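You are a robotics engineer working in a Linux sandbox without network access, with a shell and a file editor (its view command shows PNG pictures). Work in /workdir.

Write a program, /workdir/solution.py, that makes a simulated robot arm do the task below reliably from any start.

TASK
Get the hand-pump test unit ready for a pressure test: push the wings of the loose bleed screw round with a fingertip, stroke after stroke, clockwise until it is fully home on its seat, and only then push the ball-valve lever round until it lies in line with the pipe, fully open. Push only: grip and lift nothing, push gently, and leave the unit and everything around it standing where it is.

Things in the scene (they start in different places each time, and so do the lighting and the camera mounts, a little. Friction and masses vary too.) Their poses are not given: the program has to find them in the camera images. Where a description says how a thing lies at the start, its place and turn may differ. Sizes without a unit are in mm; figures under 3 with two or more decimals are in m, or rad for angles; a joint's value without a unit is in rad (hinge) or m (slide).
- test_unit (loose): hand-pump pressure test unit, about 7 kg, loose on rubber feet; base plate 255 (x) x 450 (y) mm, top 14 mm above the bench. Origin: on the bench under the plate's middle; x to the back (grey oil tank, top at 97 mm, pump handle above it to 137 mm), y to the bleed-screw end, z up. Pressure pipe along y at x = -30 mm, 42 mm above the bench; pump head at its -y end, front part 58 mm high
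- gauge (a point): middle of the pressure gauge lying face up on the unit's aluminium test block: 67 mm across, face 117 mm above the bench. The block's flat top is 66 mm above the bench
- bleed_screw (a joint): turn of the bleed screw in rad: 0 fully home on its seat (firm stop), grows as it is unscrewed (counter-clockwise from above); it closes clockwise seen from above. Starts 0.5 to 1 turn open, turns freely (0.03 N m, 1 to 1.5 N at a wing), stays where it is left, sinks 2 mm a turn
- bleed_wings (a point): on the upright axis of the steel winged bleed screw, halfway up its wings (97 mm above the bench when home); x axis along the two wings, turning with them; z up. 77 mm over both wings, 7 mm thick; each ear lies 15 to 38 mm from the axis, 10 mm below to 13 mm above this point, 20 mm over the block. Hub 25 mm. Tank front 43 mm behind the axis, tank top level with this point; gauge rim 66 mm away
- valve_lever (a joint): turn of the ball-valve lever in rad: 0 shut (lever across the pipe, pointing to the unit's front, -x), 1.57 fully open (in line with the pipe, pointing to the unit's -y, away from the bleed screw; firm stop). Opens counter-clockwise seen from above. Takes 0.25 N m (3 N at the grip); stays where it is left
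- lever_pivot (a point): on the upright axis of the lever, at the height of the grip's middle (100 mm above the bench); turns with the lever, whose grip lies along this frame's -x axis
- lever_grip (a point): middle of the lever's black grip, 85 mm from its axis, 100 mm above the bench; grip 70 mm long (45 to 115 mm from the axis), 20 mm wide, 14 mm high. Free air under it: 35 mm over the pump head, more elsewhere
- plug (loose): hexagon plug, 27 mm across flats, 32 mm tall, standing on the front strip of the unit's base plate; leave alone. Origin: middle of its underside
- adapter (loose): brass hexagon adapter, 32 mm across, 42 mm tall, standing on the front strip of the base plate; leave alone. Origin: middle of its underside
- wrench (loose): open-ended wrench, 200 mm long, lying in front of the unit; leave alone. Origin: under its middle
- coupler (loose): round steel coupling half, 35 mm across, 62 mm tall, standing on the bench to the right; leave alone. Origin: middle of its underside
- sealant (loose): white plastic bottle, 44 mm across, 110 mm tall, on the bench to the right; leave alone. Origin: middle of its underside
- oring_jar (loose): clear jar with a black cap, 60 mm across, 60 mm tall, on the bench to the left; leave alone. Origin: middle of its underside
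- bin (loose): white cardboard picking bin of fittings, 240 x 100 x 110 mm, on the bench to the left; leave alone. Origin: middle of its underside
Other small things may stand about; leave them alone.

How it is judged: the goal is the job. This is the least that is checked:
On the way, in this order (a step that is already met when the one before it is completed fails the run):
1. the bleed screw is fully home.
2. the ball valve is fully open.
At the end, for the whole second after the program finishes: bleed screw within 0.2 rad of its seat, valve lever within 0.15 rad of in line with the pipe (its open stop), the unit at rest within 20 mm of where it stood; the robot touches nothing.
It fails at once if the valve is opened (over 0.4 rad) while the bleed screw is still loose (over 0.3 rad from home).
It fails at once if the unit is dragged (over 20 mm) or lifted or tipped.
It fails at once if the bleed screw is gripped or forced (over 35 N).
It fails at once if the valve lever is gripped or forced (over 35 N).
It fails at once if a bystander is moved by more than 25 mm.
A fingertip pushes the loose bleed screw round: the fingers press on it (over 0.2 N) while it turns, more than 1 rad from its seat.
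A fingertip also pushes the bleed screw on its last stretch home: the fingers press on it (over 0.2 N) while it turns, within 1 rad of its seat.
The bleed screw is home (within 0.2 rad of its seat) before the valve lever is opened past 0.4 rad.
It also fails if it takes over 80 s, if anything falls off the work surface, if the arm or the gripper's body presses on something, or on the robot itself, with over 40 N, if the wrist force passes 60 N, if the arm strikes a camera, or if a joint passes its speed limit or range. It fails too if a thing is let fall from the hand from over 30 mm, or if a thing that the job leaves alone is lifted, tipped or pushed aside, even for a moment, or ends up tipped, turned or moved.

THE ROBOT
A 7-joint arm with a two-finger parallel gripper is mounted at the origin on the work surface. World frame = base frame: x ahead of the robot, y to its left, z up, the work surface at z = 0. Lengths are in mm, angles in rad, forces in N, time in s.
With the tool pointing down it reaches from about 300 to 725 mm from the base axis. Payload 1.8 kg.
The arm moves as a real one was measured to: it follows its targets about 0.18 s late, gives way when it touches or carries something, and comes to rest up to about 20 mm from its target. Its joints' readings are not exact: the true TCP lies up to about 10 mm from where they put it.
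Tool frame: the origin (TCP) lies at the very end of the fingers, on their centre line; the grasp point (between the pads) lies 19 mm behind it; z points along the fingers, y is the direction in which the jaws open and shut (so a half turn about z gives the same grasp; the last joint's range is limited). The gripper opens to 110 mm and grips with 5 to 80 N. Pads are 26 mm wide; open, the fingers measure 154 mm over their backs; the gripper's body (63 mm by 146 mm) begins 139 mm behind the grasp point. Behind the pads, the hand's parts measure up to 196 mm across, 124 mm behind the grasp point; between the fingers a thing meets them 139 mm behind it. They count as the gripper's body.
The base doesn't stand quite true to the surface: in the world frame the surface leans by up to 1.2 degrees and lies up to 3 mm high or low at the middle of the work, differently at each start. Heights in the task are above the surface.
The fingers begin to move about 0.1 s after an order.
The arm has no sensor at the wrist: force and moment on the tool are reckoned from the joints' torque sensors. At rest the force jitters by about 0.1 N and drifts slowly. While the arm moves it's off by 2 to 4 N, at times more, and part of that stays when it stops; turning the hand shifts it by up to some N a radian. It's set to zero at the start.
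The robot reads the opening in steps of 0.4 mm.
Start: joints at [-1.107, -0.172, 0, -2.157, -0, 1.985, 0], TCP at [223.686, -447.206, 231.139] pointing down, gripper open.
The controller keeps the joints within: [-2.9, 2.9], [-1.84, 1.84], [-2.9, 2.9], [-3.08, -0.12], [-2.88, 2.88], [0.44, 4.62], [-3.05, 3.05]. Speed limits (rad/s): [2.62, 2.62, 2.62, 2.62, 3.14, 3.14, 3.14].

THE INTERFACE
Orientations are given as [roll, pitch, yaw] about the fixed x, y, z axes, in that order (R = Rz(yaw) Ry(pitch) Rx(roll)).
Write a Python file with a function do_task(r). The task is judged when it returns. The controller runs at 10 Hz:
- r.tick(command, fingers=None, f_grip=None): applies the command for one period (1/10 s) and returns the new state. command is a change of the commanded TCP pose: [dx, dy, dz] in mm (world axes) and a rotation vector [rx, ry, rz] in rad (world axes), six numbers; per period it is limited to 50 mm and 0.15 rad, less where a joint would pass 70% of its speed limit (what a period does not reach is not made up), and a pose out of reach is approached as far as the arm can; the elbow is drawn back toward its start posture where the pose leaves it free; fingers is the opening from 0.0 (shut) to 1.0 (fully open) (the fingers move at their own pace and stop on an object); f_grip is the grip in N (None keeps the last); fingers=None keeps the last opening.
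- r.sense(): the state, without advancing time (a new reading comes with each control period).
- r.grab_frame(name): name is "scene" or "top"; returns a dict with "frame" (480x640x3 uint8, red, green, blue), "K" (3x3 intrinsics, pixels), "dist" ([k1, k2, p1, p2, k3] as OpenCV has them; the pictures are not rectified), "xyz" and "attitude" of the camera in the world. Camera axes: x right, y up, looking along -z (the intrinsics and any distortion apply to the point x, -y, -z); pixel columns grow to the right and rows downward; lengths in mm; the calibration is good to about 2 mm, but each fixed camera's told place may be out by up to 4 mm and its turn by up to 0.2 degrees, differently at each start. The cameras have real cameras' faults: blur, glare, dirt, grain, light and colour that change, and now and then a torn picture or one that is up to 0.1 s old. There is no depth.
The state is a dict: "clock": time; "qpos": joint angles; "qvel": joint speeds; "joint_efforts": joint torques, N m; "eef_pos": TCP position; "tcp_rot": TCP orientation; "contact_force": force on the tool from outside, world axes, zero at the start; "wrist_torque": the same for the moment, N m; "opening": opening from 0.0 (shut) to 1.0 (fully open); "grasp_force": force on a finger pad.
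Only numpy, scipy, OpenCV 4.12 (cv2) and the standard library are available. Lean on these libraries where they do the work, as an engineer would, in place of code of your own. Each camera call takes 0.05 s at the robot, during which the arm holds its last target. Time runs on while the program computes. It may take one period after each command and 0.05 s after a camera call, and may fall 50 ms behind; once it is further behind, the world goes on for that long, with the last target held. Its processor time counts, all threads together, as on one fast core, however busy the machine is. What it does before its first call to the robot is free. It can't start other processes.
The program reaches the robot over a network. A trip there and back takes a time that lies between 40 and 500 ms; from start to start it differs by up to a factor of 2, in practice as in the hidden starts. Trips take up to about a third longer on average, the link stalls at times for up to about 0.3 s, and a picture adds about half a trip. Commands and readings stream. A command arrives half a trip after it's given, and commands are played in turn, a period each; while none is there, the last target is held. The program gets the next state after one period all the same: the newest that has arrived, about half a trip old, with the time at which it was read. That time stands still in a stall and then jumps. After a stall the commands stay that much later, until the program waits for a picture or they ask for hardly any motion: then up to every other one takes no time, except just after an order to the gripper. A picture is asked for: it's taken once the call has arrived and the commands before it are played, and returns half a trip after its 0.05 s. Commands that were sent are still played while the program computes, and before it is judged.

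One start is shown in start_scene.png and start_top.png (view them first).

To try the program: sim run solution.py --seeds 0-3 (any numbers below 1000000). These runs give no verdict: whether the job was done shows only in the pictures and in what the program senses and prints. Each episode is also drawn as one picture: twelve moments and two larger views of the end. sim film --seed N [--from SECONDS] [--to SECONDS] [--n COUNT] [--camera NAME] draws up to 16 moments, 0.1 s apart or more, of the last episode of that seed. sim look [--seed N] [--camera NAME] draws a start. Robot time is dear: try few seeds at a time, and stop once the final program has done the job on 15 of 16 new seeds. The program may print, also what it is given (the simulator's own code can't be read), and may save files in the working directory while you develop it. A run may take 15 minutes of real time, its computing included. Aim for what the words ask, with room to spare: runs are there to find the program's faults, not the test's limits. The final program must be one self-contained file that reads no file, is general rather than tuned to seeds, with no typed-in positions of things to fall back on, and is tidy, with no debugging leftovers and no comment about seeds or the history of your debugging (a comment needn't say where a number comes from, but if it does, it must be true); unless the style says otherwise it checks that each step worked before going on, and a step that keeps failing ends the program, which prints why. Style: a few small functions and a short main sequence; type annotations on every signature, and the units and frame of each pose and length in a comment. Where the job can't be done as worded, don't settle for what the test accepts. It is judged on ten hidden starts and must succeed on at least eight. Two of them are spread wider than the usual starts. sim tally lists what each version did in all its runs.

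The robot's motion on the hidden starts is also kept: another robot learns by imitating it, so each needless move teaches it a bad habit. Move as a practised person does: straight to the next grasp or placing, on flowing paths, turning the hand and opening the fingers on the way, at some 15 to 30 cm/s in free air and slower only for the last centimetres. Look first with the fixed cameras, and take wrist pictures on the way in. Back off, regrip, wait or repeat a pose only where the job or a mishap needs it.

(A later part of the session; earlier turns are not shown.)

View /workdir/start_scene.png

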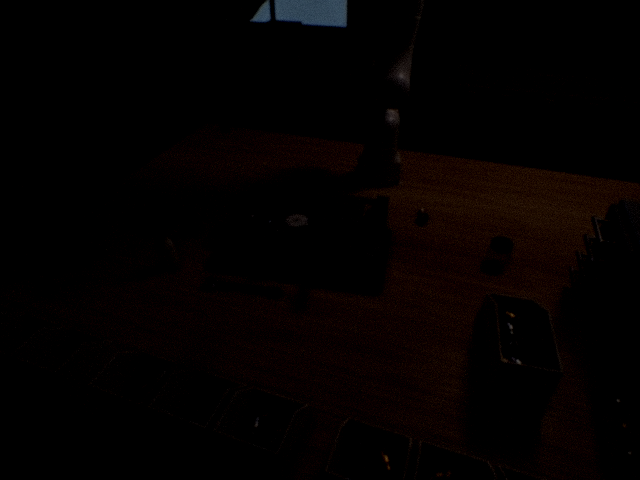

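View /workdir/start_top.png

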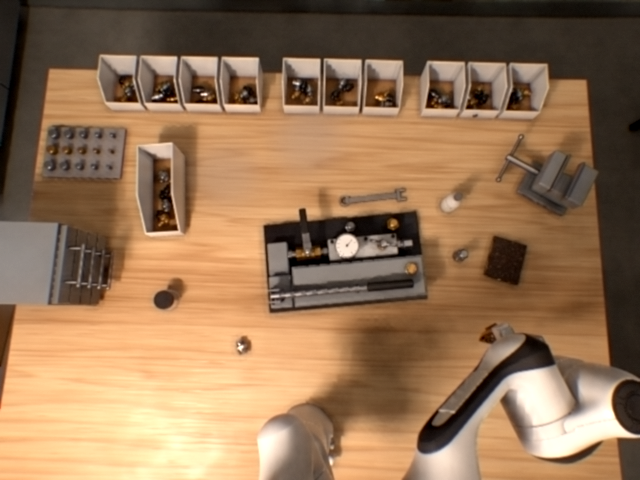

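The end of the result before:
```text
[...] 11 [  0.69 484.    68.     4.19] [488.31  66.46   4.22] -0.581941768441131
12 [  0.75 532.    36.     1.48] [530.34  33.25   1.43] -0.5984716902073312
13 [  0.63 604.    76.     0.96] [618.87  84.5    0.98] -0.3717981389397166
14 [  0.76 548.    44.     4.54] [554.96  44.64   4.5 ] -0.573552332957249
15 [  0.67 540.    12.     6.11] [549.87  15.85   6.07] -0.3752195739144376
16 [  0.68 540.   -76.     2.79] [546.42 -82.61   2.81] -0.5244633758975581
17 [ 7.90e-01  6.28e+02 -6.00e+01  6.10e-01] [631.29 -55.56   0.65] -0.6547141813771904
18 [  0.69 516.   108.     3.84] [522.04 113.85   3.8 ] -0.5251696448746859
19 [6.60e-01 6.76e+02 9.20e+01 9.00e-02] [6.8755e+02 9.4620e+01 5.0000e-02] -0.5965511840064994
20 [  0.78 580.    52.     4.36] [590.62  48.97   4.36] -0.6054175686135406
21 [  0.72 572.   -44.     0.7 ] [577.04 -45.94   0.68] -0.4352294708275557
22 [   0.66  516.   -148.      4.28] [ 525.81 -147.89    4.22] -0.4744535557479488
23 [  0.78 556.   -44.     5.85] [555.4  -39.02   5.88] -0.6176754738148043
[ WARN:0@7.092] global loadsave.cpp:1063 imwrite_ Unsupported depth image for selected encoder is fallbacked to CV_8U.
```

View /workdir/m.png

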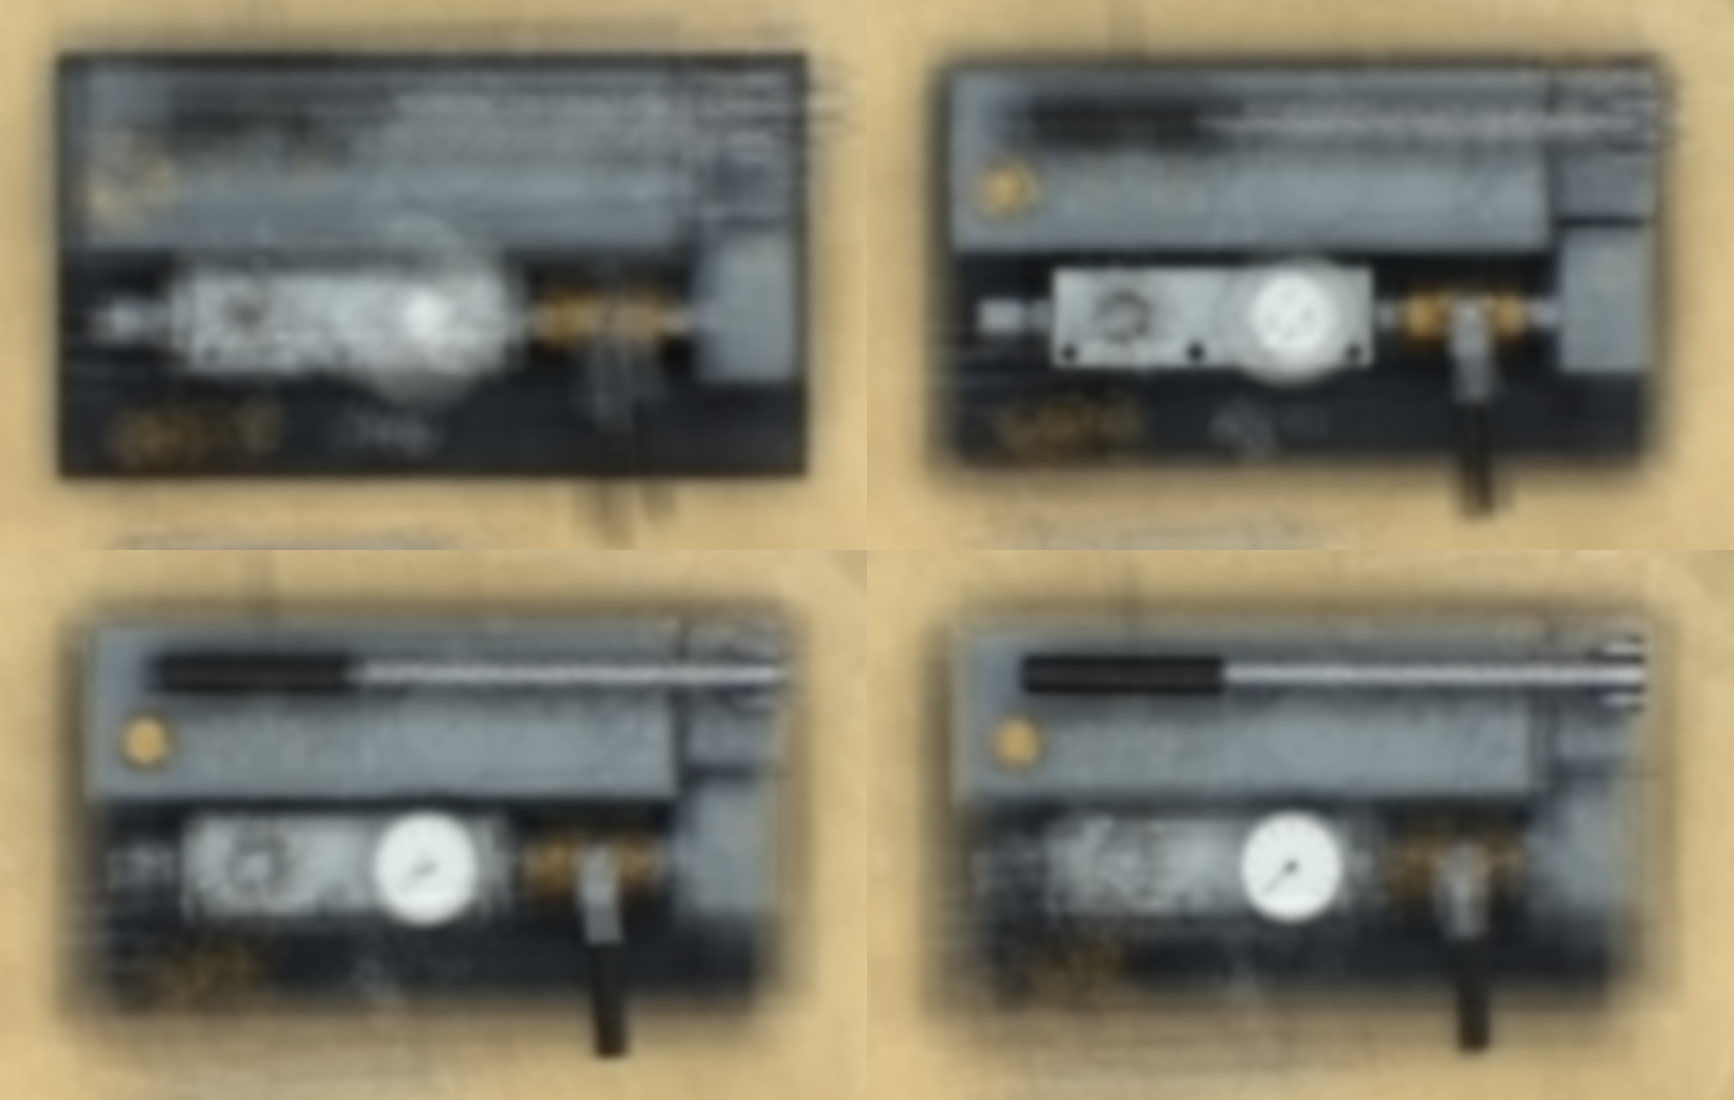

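```bash
cd /workdir; cat > ex1.py <<'E'
import pickle,numpy as np
from scipy.spatial.transform import Rotation as Rot
def do_task(r):
    U=np.array([577.06,-30.46,1.48]); c,s=np.cos(U[2]),np.sin(U[2])
    W=lambda x,y,z:np.array([U[0]+c*x-s*y,U[1]+s*x+c*y,z])
    st=r.sense(); cur=np.array([223.686,-447.206,231.139]); yaw=-1.107; log=[]; pics=[]
    def step(p,y,f=None):
        nonlocal cur,yaw,st
        st=r.tick([*(p-cur),0,0,y-yaw],fingers=f,f_grip=20); cur=np.array(p,float); yaw=y; log.append((cur.copy(),yaw,st))
    def go(p,y,T,f=None):
        p0,y0=cur.copy(),yaw;n=int(T*10)
        for i in range(1,n+1):
            u=i/n;u=u*u*(3-2*u); step(p0+(p-p0)*u,y0+(y-y0)*u,f)
    def hold(n):
        for i in range(n): step(cur,yaw)
    def pic():
        pics.append((r.grab_frame('top'),r.grab_frame('scene'),r.sense(),len(log)))
    go(W(-30,105,170)+[0,-200,0],-1.107,2,0.);hold(8);pic()
    go(W(-30,105,150),0.3,2,0.);hold(10);pic()
    go(W(-65,105,150),0.3,.6);hold(5)
    for a in np.arange(0,4*np.pi,.2): step(W(-30-35*np.cos(a),105+35*np.sin(a),150),yaw)
    hold(10)
    go(W(45,60,125),0.3,1);hold(8)
    f0=st['contact_force'].copy()
    for i in range(50):
        step(cur-[0,0,1.2],yaw)
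        if st['contact_force'][2]-f0[2]>12:break
    hold(6);pic()
    go(W(45,60,200),0.3,1)
    go(np.array([680,150,420.]),0.3,2);hold(6);pic()
    go(np.array([680,150,420.]),0.3-1.57,2);hold(6);pic()
    pickle.dump((log,pics),open('ex1.pkl','wb'))
E
sim run ex1.py --seeds 3; python3 -c "
from common import *
np.set_printoptions(precision=1,suppress=True,linewidth=200)
log,pics=pickle.load(open('ex1.pkl','rb'))
for i,(c,y,s) in enumerate(log): print(i,'%.2f'%s['clock'],c,s['eef_pos']-c,s['contact_force'],np.degrees((Rot.from_euler('xyz',s['tcp_rot'])*Rot.from_euler('xyz',[np.pi,0,y]).inv()).as_rotvec()),'%.2f'%s['opening'])
rows=[]
for k in (0,1):
  o=[]
  for p in pics:
    f=p[k];u=proj(f,p[2]['eef_pos'])[0];im=cv2.getRectSubPix(f['frame'],(96,128),(u[0],u[1]-30));im=cv2.resize(im,None,fx=4,fy=4,interpolation=cv2.INTER_CUBIC)
    if k: im=(255*(im/255.)**.6).astype(np.uint8)
    cv2.circle(im,(191,255+120),2,(0,255,0));o.append(im)
  rows.append(np.hstack(o))
cv2.imwrite('m.png',np.vstack(rows)[...,::-1])
"
```

View /workdir/m.png

```text
seed 3: ran (29.39 s)
  peaks (forces smoothed over 0.04 s; joint_speed as a share of its limit): {'wrist_N': 13.6, 'joint_speed': 0.5}
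seed 3 drawn, picture: /workdir/pics/film_25_3.png
1 run
0 0.07 [ 225.5 -445.8  230.7] [-1.8 -1.5 -1. ] [-0.1 -0.   0.1] [0.1 0.1 0. ] 1.00
1 0.17 [ 230.6 -441.7  229.4] [-6.9 -5.5  0.3] [-0.2  0.  -0. ] [ 0.1  0.1 -0. ] 0.96
2 0.27 [ 238.6 -435.3  227.4] [-14.9 -11.9   2.3] [-0.3  0.1  0.1] [0.1 0.1 0. ] 0.65
3 0.37 [ 249.3 -426.8  224.8] [-24.4 -19.7   4.8] [-0.9 -0.7 -0.5] [0.1 0.1 0.2] 0.28
4 0.47 [ 262.1 -416.5  221.6] [-33.  -26.6   6.8] [-1.9 -1.8 -0.6] [0.2 0.2 0.6] 0.04
5 0.57 [ 276.8 -404.8  217.9] [-39.6 -31.5   8. ] [-1.1 -2.   0. ] [0.4 0.5 0.8] 0.00
6 0.67 [ 293.  -391.9  213.9] [-44.2 -34.6   8.8] [-0.8 -1.  -1.7] [0.7 0.8 0.9] 0.00
7 0.77 [ 310.3 -378.1  209.6] [-46.7 -37.    9.3] [-1.4 -0.6 -1.6] [0.8 1.  1. ] 0.00
8 0.87 [ 328.3 -363.7  205.1] [-48.1 -38.8   9.7] [-0.5 -1.8 -2.1] [0.8 1.  1.1] 0.00
9 0.97 [ 346.7 -349.   200.6] [-49.2 -39.8  10.1] [-0.6 -1.  -1.2] [0.8 1.1 1.1] 0.00
10 1.07 [ 365.1 -334.3  196. ] [-50.  -39.8  10.8] [-0.8 -1.4 -1.7] [0.6 1.1 1.1] 0.00
11 1.17 [ 383.1 -319.9  191.5] [-50.5 -38.9  11.9] [-0.7 -0.6 -1.7] [0.5 1.  1.1] 0.00
12 1.27 [ 400.4 -306.1  187.2] [-50.3 -37.3  12.7] [-0.3  0.2 -0.7] [0.3 1.  1.1] 0.00
13 1.37 [ 416.6 -293.2  183.2] [-49.  -35.2  12.9] [-0.6 -0.7 -0.6] [0.1 1.  1.2] 0.00
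14 1.47 [ 431.3 -281.5  179.6] [-47.  -32.2  11.7] [-0.5 -1.1 -0.8] [-0.   1.   1.2] 0.00
15 1.57 [ 444.2 -271.2  176.4] [-44.6 -28.    9.1] [-1.2 -0.4 -0.5] [-0.1  0.9  1.1] 0.00
16 1.67 [ 454.8 -262.7  173.7] [-41.4 -22.6   6.2] [-1.3  0.1 -2.4] [-0.   0.8  1.1] 0.00
17 1.77 [ 462.9 -256.3  171.7] [-36.5 -16.8   4. ] [ 0.3 -0.9 -0.6] [0.1 0.8 1.1] 0.00
18 1.87 [ 468.  -252.2  170.4] [-29.9 -10.7   2.3] [ 0.5 -0.6 -1.8] [0.3 0.7 1. ] 0.00
19 1.97 [ 469.8 -250.8  170. ] [-21.8  -4.1   0.5] [ 0.7 -1.3 -1.6] [0.5 0.6 1. ] 0.00
20 2.07 [ 469.8 -250.8  170. ] [-14.5   1.6  -1.3] [ 0.3 -0.6 -2.1] [0.6 0.5 0.9] 0.00
21 2.17 [ 469.8 -250.8  170. ] [-9.9  5.1 -2.5] [-0.9 -1.4 -1.1] [0.8 0.5 0.9] 0.00
22 2.27 [ 469.8 -250.8  170. ] [-7.8  6.4 -3.2] [-1.1 -0.1 -1.3] [0.9 0.5 0.9] 0.00
23 2.37 [ 469.8 -250.8  170. ] [-7.4  6.1 -3.2] [-1.2 -0.5 -1.4] [0.9 0.5 0.9] 0.00
24 2.47 [ 469.8 -250.8  170. ] [-7.5  5.3 -3. ] [-0.9 -0.7 -1.8] [0.9 0.4 0.8] 0.00
25 2.57 [ 469.8 -250.8  170. ] [-7.7  4.7 -2.9] [-1.  -0.7 -1.6] [0.9 0.4 0.8] 0.00
26 2.67 [ 469.8 -250.8  170. ] [-7.7  4.7 -2.8] [-1.2 -0.3 -1.8] [0.9 0.4 0.7] 0.00
27 2.77 [ 469.8 -250.8  170. ] [-7.6  4.8 -2.8] [-1.2 -0.6 -1.8] [0.9 0.4 0.8] 0.00
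28 3.18 [ 469.8 -249.4  169.9] [-7.4  3.7 -2.6] [-0.5 -0.9 -1.5] [0.9 0.4 0.2] 0.00
29 3.28 [ 469.8 -245.2  169.4] [-7.4 -0.4 -2.1] [-0.7 -1.  -1.6] [ 0.9  0.4 -1.4] 0.00
30 3.38 [ 469.8 -238.7  168.8] [-7.1 -6.6 -1.5] [-1.2 -1.3 -1.9] [ 0.9  0.4 -4. ] 0.00
31 3.48 [ 469.8 -230.   167.9] [ -6.2 -13.4  -0.6] [-0.3 -1.6 -1.2] [ 0.8  0.5 -7.1] 0.00
32 3.58 [ 469.8 -219.6  166.9] [ -3.9 -19.5   0.4] [-1.3 -1.  -1.7] [ 0.7  0.5 -9.7] 0.00
33 3.68 [ 469.8 -207.6  165.7] [ -0.9 -25.    1.4] [-0.9 -2.3 -1.5] [  0.7   0.6 -11.8] 0.00
34 3.78 [ 469.8 -194.5  164.4] [  1.3 -29.6   1.2] [-0.2 -2.2 -0.3] [  0.8   0.8 -13.4] 0.00
35 3.88 [ 469.8 -180.4  163. ] [  2.7 -33.3  -0.2] [-0.1 -1.1 -0.6] [  0.8   1.1 -14.7] 0.00
36 3.98 [ 469.8 -165.8  161.5] [  3.5 -36.4  -1.4] [-0.7 -1.2 -1.3] [  0.8   1.3 -15.7] 0.00
37 4.08 [ 469.8 -150.8  160. ] [  3.7 -38.6  -2. ] [-2.  -0.6 -0.1] [  0.7   1.5 -16.3] 0.00
38 4.18 [ 469.8 -135.9  158.5] [  3.5 -40.   -1.8] [-0.  -0.7 -2.1] [  0.5   1.6 -16.6] 0.00
39 4.28 [ 469.8 -121.2  157. ] [  3.1 -40.5  -1.3] [-1.5 -1.1 -0.7] [  0.3   1.6 -16.6] 0.00
40 4.38 [ 469.8 -107.2  155.6] [  2.6 -40.1  -0.9] [-2.  -1.8 -1. ] [  0.1   1.6 -16.2] 0.00
41 4.48 [469.8 -94.  154.3] [  2.1 -38.8  -0.7] [-0.6 -0.7 -0.2] [ -0.1   1.6 -15.6] 0.00
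42 4.58 [469.8 -82.1 153.1] [  1.7 -36.2  -0.7] [-1.1 -1.2 -0.4] [ -0.1   1.6 -14.6] 0.00
43 4.68 [469.8 -71.6 152.1] [  1.4 -32.8  -1. ] [-1.7 -1.2 -2. ] [ -0.2   1.6 -13.3] 0.00
44 4.78 [469.8 -63.  151.2] [  1.  -28.7  -1.4] [-1.4 -1.  -0.8] [ -0.2   1.6 -11.8] 0.00
45 4.88 [469.8 -56.4 150.6] [  0.7 -23.9  -2. ] [-1.6 -0.8 -1.2] [-0.2  1.6 -9.9] 0.00
46 4.98 [469.8 -52.3 150.1] [  0.4 -18.3  -2.5] [-2.5 -0.4 -2.5] [-0.3  1.6 -7.6] 0.00
47 5.08 [469.8 -50.8 150. ] [  0.2 -11.8  -3.2] [-0.1 -0.8 -0.9] [-0.3  1.6 -5.1] 0.00
48 5.18 [469.8 -50.8 150. ] [-0.  -5.8 -3.8] [-1.  -0.1 -2.6] [-0.3  1.6 -2.8] 0.00
49 5.28 [469.8 -50.8 150. ] [-0.1 -2.1 -4.2] [-1.2  0.3 -1.9] [-0.3  1.6 -1.5] 0.00
50 5.38 [469.8 -50.8 150. ] [-0.2 -0.6 -4.3] [-1.1 -0.8 -1.5] [-0.3  1.6 -1. ] 0.00
51 5.48 [469.8 -50.8 150. ] [-0.2 -0.6 -4.3] [-1.  -1.1 -1.2] [-0.2  1.6 -0.8] 0.00
52 5.58 [469.8 -50.8 150. ] [-0.3 -1.1 -4.2] [-0.7 -0.6 -1.4] [-0.2  1.6 -0.8] 0.00
53 5.68 [469.8 -50.8 150. ] [-0.3 -1.4 -4.1] [-0.6 -0.8 -1.5] [-0.1  1.6 -0.8] 0.00
54 5.78 [469.8 -50.8 150. ] [-0.3 -1.3 -4.1] [-0.2 -0.7 -1.4] [-0.1  1.6 -0.8] 0.00
55 5.88 [469.8 -50.8 150. ] [-0.3 -1.  -4. ] [-0.3 -0.6 -1.8] [-0.   1.6 -0.8] 0.00
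56 5.98 [469.8 -50.8 150. ] [-0.2 -0.7 -4. ] [-0.3 -0.5 -1.4] [ 0.   1.6 -0.7] 0.00
57 6.08 [469.8 -50.8 150. ] [-0.2 -0.5 -4. ] [-0.5 -0.2 -1.7] [ 0.   1.6 -0.7] 0.00
58 6.50 [469.5 -53.4 150. ] [ 0.   2.6 -4. ] [-0.4  0.  -1. ] [ 0.2  1.5 -0.7] 0.00
59 6.60 [468.9 -59.9 150. ] [ 0.6  9.  -4. ] [-0.4  0.2 -0.7] [ 0.2  1.5 -0.7] 0.00
60 6.70 [468.2 -68.2 150. ] [ 1.3 16.5 -3.9] [-0.6  0.6 -0.4] [ 0.2  1.5 -0.8] 0.00
61 6.80 [467.4 -76.6 150. ] [ 1.7 21.7 -3.9] [-1.5  0.7 -1.2] [ 0.3  1.5 -0.8] 0.00
62 6.90 [466.8 -83.1 150. ] [ 1.7 22.1 -3.7] [-1.5  0.8 -1.4] [ 0.4  1.5 -0.8] 0.00
63 7.00 [466.6 -85.7 150. ] [ 1.  17.1 -3.6] [-1.8 -0.5 -0.1] [ 0.6  1.4 -0.9] 0.00
64 7.10 [466.6 -85.7 150. ] [ 0.   9.8 -3.4] [-1.7 -1.7 -1.2] [ 0.7  1.4 -1. ] 0.00
65 7.20 [466.6 -85.7 150. ] [-0.7  4.9 -3.4] [-0.7 -0.7 -0.9] [ 0.8  1.3 -1. ] 0.00
66 7.30 [466.6 -85.7 150. ] [-1.   3.2 -3.4] [-1.1 -0.7 -1.5] [ 0.9  1.3 -1.1] 0.00
67 7.40 [466.6 -85.7 150. ] [-1.1  3.1 -3.3] [-1.1 -0.5 -1.6] [ 0.9  1.3 -1.1] 0.00
68 7.50 [466.6 -85.7 150. ] [-1.1  3.1 -3.4] [-1.1 -0.4 -1.6] [ 0.9  1.3 -1.1] 0.00
69 7.60 [466.6 -85.7 150. ] [-1.1  3.  -3.3] [-1.  -0.5 -1.5] [ 0.8  1.3 -1. ] 0.00
70 7.70 [459.7 -84.3 150. ] [ 5.8  1.6 -3.4] [-1.  -0.4 -1.4] [ 0.8  1.3 -1. ] 0.00
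71 7.80 [453.3 -81.7 150. ] [12.2 -1.1 -3.4] [-0.7 -0.6 -1.5] [ 0.8  1.3 -1. ] 0.00
72 7.90 [447.5 -77.8 150. ] [16.4 -4.6 -4.1] [-0.4 -1.1 -1.3] [ 0.8  1.4 -1. ] 0.00
73 8.00 [442.6 -72.8 150. ] [17.1 -8.3 -5.1] [-1.1 -0.6 -1.6] [ 0.8  1.6 -1. ] 0.00
74 8.10 [438.7 -67.  150. ] [ 15.3 -11.8  -5.7] [-1.  -1.2 -1.5] [ 0.8  1.7 -0.8] 0.00
75 8.20 [436.1 -60.5 150. ] [ 12.2 -14.7  -5.5] [-1.  -1.8 -2.2] [ 0.7  1.8 -0.4] 0.00
76 8.30 [434.9 -53.6 150. ] [  8.3 -17.2  -4.9] [-1.  -1.3 -1.1] [0.7 1.8 0. ] 0.00
77 8.40 [435.  -46.6 150. ] [  3.9 -19.2  -4.2] [-0.9 -2.2 -1.4] [0.6 1.7 0.5] 0.00
78 8.50 [436.5 -39.8 150. ] [ -0.6 -20.5  -3.5] [-2.2 -1.  -2.2] [0.5 1.6 0.8] 0.00
79 8.60 [439.4 -33.4 150. ] [ -5.  -20.8  -3.1] [-1.  -0.4 -2.2] [0.4 1.6 0.9] 0.00
80 8.70 [443.5 -27.7 150. ] [ -9.  -19.8  -2.9] [-1.7 -0.6 -1.1] [0.3 1.6 1. ] 0.00
81 8.80 [448.6 -23.  150. ] [-12.8 -18.   -2.7] [-1.8 -0.4 -1. ] [0.1 1.5 1. ] 0.00
82 8.90 [454.5 -19.3 150. ] [-17.1 -15.6  -2.5] [-2.  -0.4 -1.5] [-0.   1.3  1. ] 0.00
83 9.00 [461.1 -16.9 150. ] [-21.9 -12.8  -2.3] [-0.8 -0.7 -1.5] [-0.1  1.1  1.1] 0.00
84 9.10 [468.  -15.9 150. ] [-26.5  -9.6  -1.8] [-2.  -0.4 -1.5] [-0.2  0.9  1. ] 0.00
85 9.20 [475.  -16.2 150. ] [-29.6  -6.   -1. ] [-3.  -0.7 -1.4] [-0.2  0.7  1. ] 0.00
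86 9.30 [481.7 -17.9 150. ] [-30.6  -2.1  -0.2] [-2.9  0.2 -0.9] [-0.1  0.6  1. ] 0.00
87 9.40 [488. -21. 150.] [-30.1   2.    0.1] [-2.2 -0.7 -1.8] [-0.   0.5  1. ] 0.00
88 9.50 [493.6 -25.2 150. ] [-28.5   6.5  -0.1] [-1.5 -0.8 -0.3] [0.1 0.5 1. ] 0.00
89 9.60 [498.2 -30.4 150. ] [-26.   11.6  -0.6] [-2.1  0.  -1. ] [0.2 0.5 1. ] 0.00
90 9.70 [501.7 -36.5 150. ] [-22.8  16.2  -1.2] [-2.1 -0.2 -0.5] [0.4 0.4 0.8] 0.00
91 9.80 [503.9 -43.1 150. ] [-19.   19.5  -1.7] [-1.5  0.1 -1. ] [0.5 0.4 0.4] 0.00
92 9.90 [504.8 -50.1 150. ] [-14.7  21.5  -2.1] [-1.8 -0.3 -0.9] [ 0.6  0.4 -0.1] 0.00
93 10.00 [504.2 -57.  150. ] [-10.3  22.6  -2.5] [-1.   0.3 -0.7] [ 0.5  0.3 -0.6] 0.00
94 10.10 [502.3 -63.7 150. ] [-5.9 23.2 -2.9] [-0.7  0.7 -1.7] [ 0.5  0.3 -0.8] 0.00
95 10.20 [499.1 -70.  150. ] [-1.6 22.9 -3.2] [-1.3 -0.4 -1.3] [ 0.6  0.3 -0.9] 0.00
96 10.30 [494.7 -75.4 150. ] [ 2.4 21.6 -3.4] [-1.9 -0.5 -1.6] [ 0.6  0.3 -0.9] 0.00
97 10.40 [489.3 -79.9 150. ] [ 7.  19.2 -3.4] [-1.7  0.6 -2.2] [ 0.6  0.3 -0.9] 0.00
98 10.50 [483.2 -83.2 150. ] [12.4 16.1 -3.4] [-2.1 -0.1 -0.2] [ 0.6  0.3 -0.9] 0.00
99 10.60 [476.5 -85.2 150. ] [18.1 12.4 -3.6] [-1.5  0.6 -1.3] [ 0.6  0.3 -0.9] 0.00
100 10.70 [469.5 -85.8 150. ] [22.6  8.5 -4.7] [-0.4 -0.8 -1.7] [ 0.6  0.5 -1. ] 0.00
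101 10.80 [462.6 -85.1 150. ] [24.9  4.7 -6.1] [-0.5 -0.7 -0.9] [ 0.7  0.7 -1. ] 0.00
102 10.90 [455.9 -82.9 150. ] [25.4  1.  -7. ] [-0.8 -0.6 -0.8] [ 0.7  0.9 -1. ] 0.00
103 11.00 [449.8 -79.6 150. ] [24.7 -2.3 -7. ] [-0.5 -1.  -1.3] [ 0.7  1.  -1. ] 0.00
104 11.10 [444.5 -75.  150. ] [23.  -5.7 -6.5] [-0.4 -0.9 -1.6] [ 0.7  1.  -1. ] 0.00
105 11.20 [440.2 -69.5 150. ] [20.2 -9.9 -5.8] [-0.5 -0.5 -1.3] [ 0.7  1.  -1. ] 0.00
106 11.30 [437.1 -63.2 150. ] [ 16.6 -14.3  -5.2] [-1.2 -1.6 -2.5] [ 0.7  1.  -0.9] 0.00
107 11.40 [435.2 -56.5 150. ] [ 12.5 -17.9  -4.8] [-1.6 -1.2 -1.7] [ 0.7  1.  -0.6] 0.00
108 11.50 [434.8 -49.5 150. ] [  8.3 -20.1  -4.5] [-1.9 -0.7 -2.1] [ 0.6  1.  -0.1] 0.00
109 11.60 [435.7 -42.6 150. ] [  4.  -21.1  -4.3] [-1.9 -0.9 -1.2] [0.5 1.1 0.5] 0.00
110 11.70 [438.1 -36.  150. ] [ -0.3 -21.3  -4.1] [-2.2 -1.5 -2. ] [0.3 1.1 0.8] 0.00
111 11.80 [441.6 -30.  150. ] [ -4.5 -20.5  -3.9] [-1.7 -1.3 -1.7] [0.2 1.  0.9] 0.00
112 11.90 [446.3 -24.8 150. ] [ -8.6 -19.   -3.7] [-1.2 -0.6 -2.3] [0.1 1.  1. ] 0.00
113 12.00 [452.  -20.7 150. ] [-13.7 -17.   -3.8] [-1.4 -0.6 -1.8] [-0.1  1.1  1. ] 0.00
114 12.10 [458.3 -17.7 150. ] [-19.5 -14.4  -3.8] [-1.6 -1.  -1.6] [-0.2  1.1  1.1] 0.00
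115 12.20 [465.1 -16.1 150. ] [-25.1 -11.4  -3.2] [-1.9 -0.4 -1.8] [-0.2  1.   1.1] 0.00
116 12.30 [472.1 -15.9 150. ] [-28.8  -8.1  -1.8] [-2.1 -0.8 -1.7] [-0.3  0.8  1.1] 0.00
117 12.40 [479. -17. 150.] [-30.3  -4.6  -0.5] [-2.3 -1.1 -0.4] [-0.3  0.6  1.1] 0.00
118 12.50 [485.5 -19.5 150. ] [-30.3  -0.8   0.2] [-2.5  0.  -1.7] [-0.2  0.5  1.1] 0.00
119 12.60 [491.4 -23.3 150. ] [-29.2   3.1   0.2] [-1.6 -0.2 -1.4] [-0.2  0.5  1. ] 0.00
120 12.70 [496.4 -28.1 150. ] [-27.1   8.   -0.3] [-2.9 -1.1 -1.4] [-0.1  0.4  1.1] 0.00
121 12.80 [500.4 -33.9 150. ] [-24.2  13.1  -1. ] [-2.9  0.2 -0.4] [0.  0.4 1. ] 0.00
122 12.90 [503.2 -40.3 150. ] [-20.6  17.2  -1.6] [-2.2  0.7 -2. ] [0.1 0.4 0.7] 0.00
123 13.00 [504.6 -47.2 150. ] [-16.5  20.2  -2.1] [-2.1  0.  -2. ] [0.2 0.4 0.2] 0.00
124 13.10 [504.6 -54.1 150. ] [-12.1  22.2  -2.5] [-1.6  0.5 -1.4] [ 0.3  0.4 -0.3] 0.00
125 13.20 [503.3 -61.  150. ] [-7.6 23.4 -2.8] [-1.   0.2 -1.2] [ 0.4  0.3 -0.6] 0.00
126 13.30 [500.6 -67.4 150. ] [-3.2 23.2 -3.1] [-1.6  0.7 -1.8] [ 0.5  0.3 -0.8] 0.00
127 13.40 [496.6 -73.2 150. ] [ 0.9 22.  -3.4] [-0.9  0.2 -1.7] [ 0.5  0.3 -0.9] 0.00
128 13.50 [491.7 -78.1 150. ] [ 5.1 20.  -3.4] [-0.8  0.3 -1. ] [ 0.5  0.3 -0.9] 0.00
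129 13.60 [485.8 -81.9 150. ] [10.2 17.2 -3.4] [-0.8 -0.1 -2.6] [ 0.6  0.3 -0.9] 0.00
130 13.70 [479.3 -84.5 150. ] [15.8 13.9 -3.5] [-0.6  0.1 -0.6] [ 0.6  0.3 -0.9] 0.00
131 13.80 [472.4 -85.7 150. ] [21.1 10.  -4.1] [-1.6  0.2  0. ] [ 0.6  0.4 -1. ] 0.00
132 13.90 [472.4 -85.7 150. ] [17.3  6.3 -5.6] [-1.4  0.  -1.5] [ 0.6  0.6 -1. ] 0.00
133 14.00 [472.4 -85.7 150. ] [11.9  4.1 -6.7] [-0.7 -0.1 -1.2] [ 0.7  0.8 -1. ] 0.00
134 14.10 [472.4 -85.7 150. ] [ 7.5  3.5 -6.6] [-1.5  0.2 -1.6] [ 0.7  0.8 -1. ] 0.00
135 14.20 [472.4 -85.7 150. ] [ 5.4  3.8 -5.6] [-1.1  0.4 -1.3] [ 0.7  0.8 -1. ] 0.00
136 14.30 [472.4 -85.7 150. ] [ 4.7  3.9 -4.8] [-1.1 -0.2 -1.8] [ 0.7  0.7 -1. ] 0.00
137 14.40 [472.4 -85.7 150. ] [ 4.5  4.  -4.5] [-0.9 -0.4 -1.9] [ 0.7  0.7 -1. ] 0.00
138 14.50 [472.4 -85.7 150. ] [ 4.4  4.  -4.5] [-1.  -0.1 -1.9] [ 0.7  0.7 -1. ] 0.00
139 14.60 [472.4 -85.7 150. ] [ 4.2  4.  -4.6] [-1.5 -0.1 -1.9] [ 0.7  0.7 -1. ] 0.00
140 14.70 [472.4 -85.7 150. ] [ 4.2  4.  -4.7] [-1.6  0.1 -1.9] [ 0.7  0.7 -1. ] 0.00
141 14.80 [472.4 -85.7 150. ] [ 4.2  4.  -4.7] [-1.5 -0.  -2. ] [ 0.7  0.7 -1. ] 0.00
142 14.90 [473.8 -82.8 149.3] [ 2.8  1.1 -4. ] [-1.7 -0.1 -2.1] [ 0.7  0.7 -1. ] 0.00
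143 15.00 [477.5 -74.7 147.4] [-0.9 -6.9 -2.1] [-1.7 -0.  -2. ] [ 0.7  0.7 -1. ] 0.00
144 15.10 [483.  -62.9 144.6] [ -6.4 -18.6   0.7] [-1.7 -0.9 -2. ] [ 0.7  0.7 -0.9] 0.00
145 15.20 [489.7 -48.6 141.2] [-12.6 -30.4   4.1] [-1.6 -1.7 -0.5] [ 0.6  0.7 -0.6] 0.00
146 15.30 [496.9 -33.  137.5] [-18.8 -39.3   7.7] [-1.8 -1.7 -1.3] [0.5 0.7 0.1] 0.00
147 15.40 [504.1 -17.3 133.8] [-24.  -43.4  10.2] [-1.4 -2.4 -1.3] [0.4 0.8 0.5] 0.00
148 15.50 [510.8  -3.  130.4] [-26.8 -42.5  10.4] [-1.3 -0.6 -1.5] [0.2 0.7 0.7] 0.00
149 15.60 [516.3   8.8 127.6] [-27.4 -37.4   8.9] [-2.5  0.2 -0.3] [0.1 0.6 0.9] 0.00
150 15.70 [520.   16.8 125.7] [-25.4 -29.2   6.6] [-0.1 -1.1 -2. ] [0.1 0.6 0.9] 0.00
151 15.80 [521.4  19.8 125. ] [-20.9 -18.3   3.6] [-1.  -1.1  0.2] [0.1 0.7 1. ] 0.00
152 15.90 [521.4  19.8 125. ] [-15.8  -7.8   0.5] [-2.4 -0.4 -0.9] [0.2 0.7 1. ] 0.00
153 16.00 [521.4  19.8 125. ] [-12.3  -1.8  -1.8] [-0.9 -0.5 -1.2] [0.3 0.8 1. ] 0.00
154 16.10 [521.4  19.8 125. ] [-10.3  -0.   -3.1] [-1.5 -0.9 -1.9] [0.3 0.9 1. ] 0.00
155 16.20 [521.4  19.8 125. ] [-9.4  0.  -3.4] [-1.9 -1.2 -1.4] [0.3 0.9 1. ] 0.00
156 16.30 [521.4  19.8 125. ] [-9.   0.  -3.1] [-2.  -1.2 -0.8] [0.3 0.9 1. ] 0.00
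157 16.40 [521.4  19.8 125. ] [-8.8  0.  -2.9] [-2.1 -1.4 -0.9] [0.3 0.9 1. ] 0.00
158 16.50 [521.4  19.8 125. ] [-8.7 -0.1 -2.9] [-2.2 -1.1 -1. ] [0.3 0.8 1. ] 0.00
159 16.60 [521.4  19.8 125. ] [-8.7 -0.4 -2.9] [-2.5 -0.8 -1.6] [0.3 0.8 1. ] 0.00
160 16.70 [521.4  19.8 123.8] [-8.7 -0.6 -1.7] [-2.5 -1.  -1.3] [0.3 0.8 0.9] 0.00
161 16.80 [521.4  19.8 122.6] [-8.7 -0.6 -0.5] [-2.6 -1.  -1.6] [0.3 0.8 0.9] 0.00
162 16.90 [521.4  19.8 121.4] [-8.7 -0.6  0.7] [-2.6 -1.  -1.3] [0.3 0.8 0.9] 0.00
163 17.00 [521.4  19.8 120.2] [-8.8 -0.5  1.7] [-2.5 -0.7 -1.1] [0.3 0.9 0.9] 0.00
164 17.10 [521.4  19.8 119. ] [-8.8 -0.5  2.2] [-2.1 -0.7 -0.8] [0.3 0.9 0.9] 0.00
165 17.20 [521.4  19.8 117.8] [-8.5 -0.4  2.5] [-1.5  0.1 -0.5] [0.3 0.9 0.9] 0.00
166 17.30 [521.4  19.8 116.6] [-8.2 -0.4  2.5] [-1.4 -0.2 -0.3] [0.3 0.9 0.9] 0.00
167 17.40 [521.4  19.8 115.4] [-7.9 -0.4  2.4] [-2.3  0.4 -0.1] [0.4 0.9 0.9] 0.00
168 17.50 [521.4  19.8 114.2] [-7.7 -0.3  2.4] [-1.8  0.1 -0.5] [0.4 1.  0.9] 0.00
169 17.60 [521.4  19.8 113. ] [-7.4 -0.3  2.5] [-1.3 -0.  -0.5] [0.4 1.  0.9] 0.00
170 17.70 [521.4  19.8 111.8] [-7.1 -0.2  2.6] [-1.3  0.2 -0.5] [0.4 1.  0.9] 0.00
171 17.80 [521.4  19.8 110.6] [-6.8 -0.2  2.8] [-1.2  0.1 -0.3] [0.4 1.  0.9] 0.00
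172 17.90 [521.4  19.8 109.4] [-6.5 -0.1  2.9] [-1.   0.1 -0.4] [0.4 1.  0.9] 0.00
173 18.00 [521.4  19.8 108.2] [-6.2 -0.1  3. ] [-1.   0.2 -0.4] [0.4 1.  0.9] 0.00
174 18.10 [521.4  19.8 107. ] [-6.  -0.1  3.2] [-1.4 -0.2 -0.3] [0.4 1.  0.9] 0.00
175 18.20 [521.4  19.8 105.8] [-5.7 -0.   3.3] [-0.5 -1.2 -0.2] [0.4 1.  0.9] 0.00
176 18.30 [521.4  19.8 104.6] [-5.4 -0.   3.4] [-0.1 -1.  -0.2] [0.4 1.  0.9] 0.00
177 18.40 [521.4  19.8 103.4] [-5.1  0.   3.5] [-0.1 -1.6 -0.2] [0.4 1.  0.9] 0.00
178 18.50 [521.4  19.8 102.2] [-4.9  0.   3.6] [-0.2 -2.  -0.7] [0.4 1.  0.9] 0.00
179 18.60 [521.4  19.8 101. ] [-4.6  0.1  3.7] [-0.4 -1.2 -0.6] [0.4 1.  0.9] 0.00
180 18.70 [521.4  19.8  99.8] [-4.3  0.1  3.8] [-0.9 -0.3 -0.8] [0.4 1.  0.9] 0.00
181 18.80 [521.4  19.8  98.6] [-4.   0.1  3.9] [-0.5 -0.2 -1. ] [0.4 1.  0.9] 0.00
182 18.90 [521.4  19.8  97.4] [-3.8  0.1  4. ] [-0.7 -0.4 -0.8] [0.4 1.  0.9] 0.00
183 19.00 [521.4  19.8  96.2] [-3.6  0.2  4. ] [-1.  -0.6 -1.1] [0.4 1.  0.9] 0.00
184 19.10 [521.4  19.8  95. ] [-3.5  0.2  4.1] [-1.4 -0.5  1.3] [0.4 1.  0.9] 0.00
185 19.20 [521.4  19.8  93.8] [-3.5  0.2  5.2] [-1.8 -0.6  1.8] [0.4 1.  0.9] 0.00
186 19.30 [521.4  19.8  92.6] [-3.5  0.2  6.4] [-2.1 -0.5  2.4] [0.4 1.  0.9] 0.00
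187 19.40 [521.4  19.8  91.4] [-3.5  0.2  7.5] [-2.4 -0.8  3. ] [0.4 1.  0.9] 0.00
188 19.50 [521.4  19.8  90.2] [-3.4  0.2  8.6] [-2.8 -0.9  4. ] [0.4 1.  0.9] 0.00
189 19.60 [521.4  19.8  89. ] [-3.4  0.2  9.8] [-3.  -0.9  4.7] [0.4 1.  0.9] 0.00
190 19.70 [521.4  19.8  87.8] [-3.4  0.2 10.9] [-3.  -0.7  5.7] [0.4 1.  0.9] 0.00
191 19.80 [521.4  19.8  86.6] [-3.4  0.2 12. ] [-3.5 -0.7  6.4] [0.4 1.  0.9] 0.00
192 19.90 [521.4  19.8  85.4] [-3.4  0.2 13.1] [-3.6 -0.6  7.7] [0.4 1.  0.9] 0.00
193 20.00 [521.4  19.8  84.2] [-3.4  0.2 14.3] [-3.9 -0.2  8.7] [0.4 1.  0.9] 0.00
194 20.10 [521.4  19.8  83. ] [-3.4  0.2 15.4] [-4.1 -0.5  9.3] [0.4 1.  0.9] 0.00
195 20.20 [521.4  19.8  81.8] [-3.4  0.2 16.6] [-4.5 -0.5 10.3] [0.4 0.9 0.9] 0.00
196 20.30 [521.4  19.8  80.6] [-3.4  0.2 17.7] [-5.  -0.5 11.2] [0.4 0.9 0.9] 0.00
197 20.40 [521.4  19.8  80.6] [-3.4  0.2 17.6] [-5.3 -0.3 11.9] [0.4 0.9 0.9] 0.00
198 20.50 [521.4  19.8  80.6] [-3.4  0.2 17.6] [-5.5 -0.3 12.3] [0.4 0.9 0.9] 0.00
199 20.60 [521.4  19.8  80.6] [-3.4  0.2 17.6] [-5.5 -0.5 12.4] [0.4 0.9 0.9] 0.00
200 20.70 [521.4  19.8  80.6] [-3.4  0.2 17.6] [-5.6 -0.4 12.5] [0.4 0.9 0.9] 0.00
201 20.80 [521.4  19.8  80.6] [-3.4  0.2 17.6] [-5.6 -0.3 12.5] [0.4 0.9 0.9] 0.00
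202 20.90 [521.4  19.8  80.6] [-3.4  0.2 17.6] [-5.5 -0.5 12.2] [0.4 0.9 0.9] 0.00
203 21.32 [521.4  19.8  83.9] [-3.4  0.2 14.3] [-5.4 -0.4 12.6] [0.4 0.9 0.9] 0.00
204 21.43 [521.4  19.8  93. ] [-3.4  0.2  5.2] [-5.4 -0.5 12.5] [0.4 0.9 0.9] 0.00
205 21.52 [521.4  19.8 106.4] [-3.3  0.2 -8.1] [-5.3 -0.6 10.9] [0.4 0.9 0.9] 0.00
206 21.62 [521.4  19.8 122.6] [ -3.1   0.2 -23.9] [-4.9 -0.7  5.4] [0.4 0.9 0.9] 0.00
207 21.73 [521.4  19.8 140.3] [ -2.6   0.2 -40.5] [-1.3 -0.3 -0.8] [0.4 0.7 0.9] 0.00
208 21.82 [521.4  19.8 158. ] [  0.2   0.3 -53.9] [-1.6  0.2 -1.9] [0.4 0.3 0.9] 0.00
209 21.93 [521.4  19.8 174.2] [  2.5   0.3 -59.4] [-1.5 -0.8 -2.9] [0.4 0.1 1. ] 0.00
210 22.02 [521.4  19.8 187.6] [  3.9   0.3 -56. ] [-0.4 -0.1 -2.6] [0.4 0.  1. ] 0.00
211 22.12 [521.4  19.8 196.7] [  4.7   0.2 -45.4] [-1.7 -1.5 -1.6] [ 0.4 -0.1  1. ] 0.00
212 22.23 [521.4  19.8 200. ] [  5.    0.2 -30.2] [-1.2 -0.4 -0.6] [ 0.3 -0.4  1. ] 0.00
213 22.32 [522.5  20.7 201.6] [  3.6  -0.8 -17.3] [-1.4  0.6 -0.4] [ 0.3 -0.6  1. ] 0.00
214 22.43 [525.8  23.4 206.2] [  0.2  -3.6 -13.4] [-2.1  0.1 -0.7] [ 0.3 -0.8  1. ] 0.00
215 22.52 [531.   27.7 213.4] [ -4.9  -7.5 -17.4] [-1.6 -1.1 -1.2] [ 0.3 -0.8  1. ] 0.00
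216 22.62 [537.9  33.3 222.9] [-11.5 -11.9 -24.9] [-1.9 -1.3 -2.5] [ 0.3 -0.8  1. ] 0.00
217 22.73 [546.2  40.1 234.4] [-18.5 -16.  -31.6] [-1.6 -1.  -2. ] [ 0.3 -0.8  1. ] 0.00
218 22.82 [555.6  47.9 247.5] [-24.4 -19.6 -36.3] [-2.3 -0.2 -2.1] [ 0.3 -0.8  1. ] 0.00
219 22.93 [566.1  56.5 262. ] [-29.  -22.5 -39.3] [-0.7 -0.8 -1.7] [ 0.4 -0.9  0.9] 0.00
220 23.02 [577.2  65.6 277.4] [-32.4 -24.7 -41.6] [-1.1 -1.4 -2.3] [ 0.4 -1.   0.9] 0.00
221 23.12 [588.8  75.2 293.6] [-35.1 -26.  -43.4] [-2.5 -0.5 -1.8] [ 0.5 -1.1  0.9] 0.00
222 23.23 [600.7  84.9 310. ] [-37.1 -26.4 -44.8] [-1.2  0.  -1.6] [ 0.5 -1.1  0.9] 0.00
223 23.32 [612.5  94.6 326.4] [-38.4 -26.2 -45.5] [-1.4 -1.7 -1.8] [ 0.6 -1.   1. ] 0.00
224 23.43 [624.2 104.2 342.6] [-39.2 -25.4 -45.4] [-1.9 -0.4 -2.9] [ 0.8 -1.   1. ] 0.00
225 23.52 [635.3 113.3 358. ] [-39.3 -24.2 -44.3] [-2.   0.2 -2.5] [ 0.9 -0.9  1. ] 0.00
226 23.62 [645.7 121.9 372.5] [-38.8 -23.  -42.3] [-0.6  0.1 -1.7] [ 0.9 -0.8  1.1] 0.00
227 23.73 [655.2 129.7 385.6] [-37.7 -21.6 -39.3] [-1.5 -0.1 -1.2] [ 0.9 -0.6  1.1] 0.00
228 23.82 [663.5 136.5 397.1] [-36.8 -20.  -36.1] [-1.  -0.3  1.6] [ 0.8 -0.3  1.2] 0.00
229 23.93 [670.4 142.1 406.6] [-41.2 -19.1 -39.7] [-1.8 -0.3  1.4] [0.4 1.4 1.3] 0.00
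230 24.02 [675.6 146.4 413.8] [-48.  -18.8 -53.6] [-1.2  0.1  2.1] [-0.2  4.3  1.4] 0.00
231 24.12 [678.9 149.1 418.4] [-52.2 -17.6 -73.6] [-2.2  0.4 -4.4] [-0.9  7.4  1.6] 0.00
232 24.23 [680. 150. 420.] [-37.9 -12.2 -79.5] [-1.  -0.  -6.2] [-0.6  6.7  1.5] 0.00
233 24.32 [680. 150. 420.] [-19.8  -7.2 -60.1] [ 0.7  0.4 -1.9] [0.1 3.3 1.4] 0.00
234 24.43 [680. 150. 420.] [-15.1  -6.1 -34.1] [-1.4 -0.2 -0.3] [0.6 0.6 1.3] 0.00
235 24.52 [680. 150. 420.] [-16.1  -6.3 -16.8] [-2.4 -0.7  0.6] [ 0.9 -0.8  1.2] 0.00
236 24.62 [680. 150. 420.] [-16.1  -8.  -10.9] [-1.7 -0.6 -0.6] [ 0.7 -1.3  1.1] 0.00
237 24.73 [680. 150. 420.] [-15.2  -9.2 -12. ] [-2.2 -0.5 -1.2] [ 0.4 -1.4  0.9] 0.00
238 24.82 [680. 150. 420.] [-14.5  -9.4 -15.6] [-1.1 -0.2 -1.8] [ 0.2 -1.1  0.9] 0.00
239 25.24 [680. 150. 420.] [-12.9  -9.5 -19.1] [-1.7  0.9 -1.2] [-0.  -1.   1.5] 0.00
240 25.34 [680. 150. 420.] [-12.7  -9.5 -18.7] [-1.7  0.5 -1.1] [-0.  -1.1  3.3] 0.00
241 25.44 [680. 150. 420.] [-12.6  -9.8 -18.5] [-1.6  0.4 -1.2] [-0.1 -1.1  6. ] 0.00
242 25.54 [680. 150. 420.] [-12.6 -10.1 -18.5] [-1.7  0.4 -1.7] [-0.1 -1.1  8.7] 0.00
243 25.64 [680. 150. 420.] [-12.6 -10.1 -18.5] [-1.3 -0.3 -1.3] [-0.2 -1.1 11.1] 0.00
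244 25.74 [680. 150. 420.] [-12.6 -10.  -18.6] [-1.8 -0.1 -0.9] [-0.2 -1.1 13.2] 0.00
245 25.84 [680. 150. 420.] [-12.6  -9.8 -18.6] [-0.3 -1.  -1.5] [-0.3 -1.1 15. ] 0.00
246 25.94 [680. 150. 420.] [-12.7  -9.7 -18.6] [-0.7  0.1 -1.3] [-0.4 -1.1 16.5] 0.00
247 26.04 [680. 150. 420.] [-12.7  -9.6 -18.5] [-1.9 -0.6 -1.2] [-0.5 -1.1 17.6] 0.00
248 26.14 [680. 150. 420.] [-12.7  -9.6 -18.5] [-0.8  0.7 -1.5] [-0.6 -1.1 18.3] 0.00
249 26.24 [680. 150. 420.] [-12.7  -9.6 -18.6] [-2.4  0.  -1.5] [-0.7 -1.1 18.7] 0.00
250 26.34 [680. 150. 420.] [-12.7  -9.6 -18.7] [-1.   0.4 -1. ] [-0.8 -1.1 18.7] 0.00
251 26.44 [680. 150. 420.] [-12.8  -9.7 -19. ] [-0.5  0.8 -1.1] [-0.9 -1.1 18.3] 0.00
252 26.54 [680. 150. 420.] [-13.1  -9.9 -19.3] [ 0.1  0.3 -1.6] [-1.  -1.  17.6] 0.00
253 26.64 [680. 150. 420.] [-13.4 -10.  -19.5] [ 0.  -0.2 -1.7] [-1.  -0.9 16.6] 0.00
254 26.74 [680. 150. 420.] [-13.8 -10.2 -19.8] [-1.  -1.  -1.6] [-1.1 -0.9 15.2] 0.00
255 26.84 [680. 150. 420.] [-14.2 -10.4 -20.1] [-0.4 -0.6 -1.2] [-1.2 -0.8 13.4] 0.00
256 26.94 [680. 150. 420.] [-14.6 -10.6 -20.3] [ 0.6 -0.3 -1. ] [-1.2 -0.8 11.3] 0.00
257 27.04 [680. 150. 420.] [-14.9 -10.8 -20.6] [ 0.1  0.1 -0.9] [-1.2 -0.7  8.8] 0.00
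258 27.14 [680. 150. 420.] [-15.1 -11.  -20.8] [ 0.6 -1.2 -1.5] [-1.3 -0.7  6. ] 0.00
259 27.24 [680. 150. 420.] [-15.3 -11.2 -20.9] [-0.  -0.6 -1.2] [-1.3 -0.7  3.5] 0.00
260 27.34 [680. 150. 420.] [-15.4 -11.3 -21. ] [-0.6 -1.2 -1.6] [-1.3 -0.7  2.1] 0.00
261 27.44 [680. 150. 420.] [-15.4 -11.1 -21. ] [-0.9 -1.3 -2. ] [-1.3 -0.7  1.4] 0.00
262 27.54 [680. 150. 420.] [-15.8  -9.5 -21.1] [-1.  -0.7 -2.3] [-1.2 -0.7  1.2] 0.00
263 27.64 [680. 150. 420.] [-16.1  -7.7 -21.2] [-0.4 -1.5 -2.4] [-1.1 -0.6  1.2] 0.00
264 27.74 [680. 150. 420.] [-16.4  -6.7 -21.3] [ 0.2 -1.6 -2.4] [-1.1 -0.6  1.2] 0.00
```

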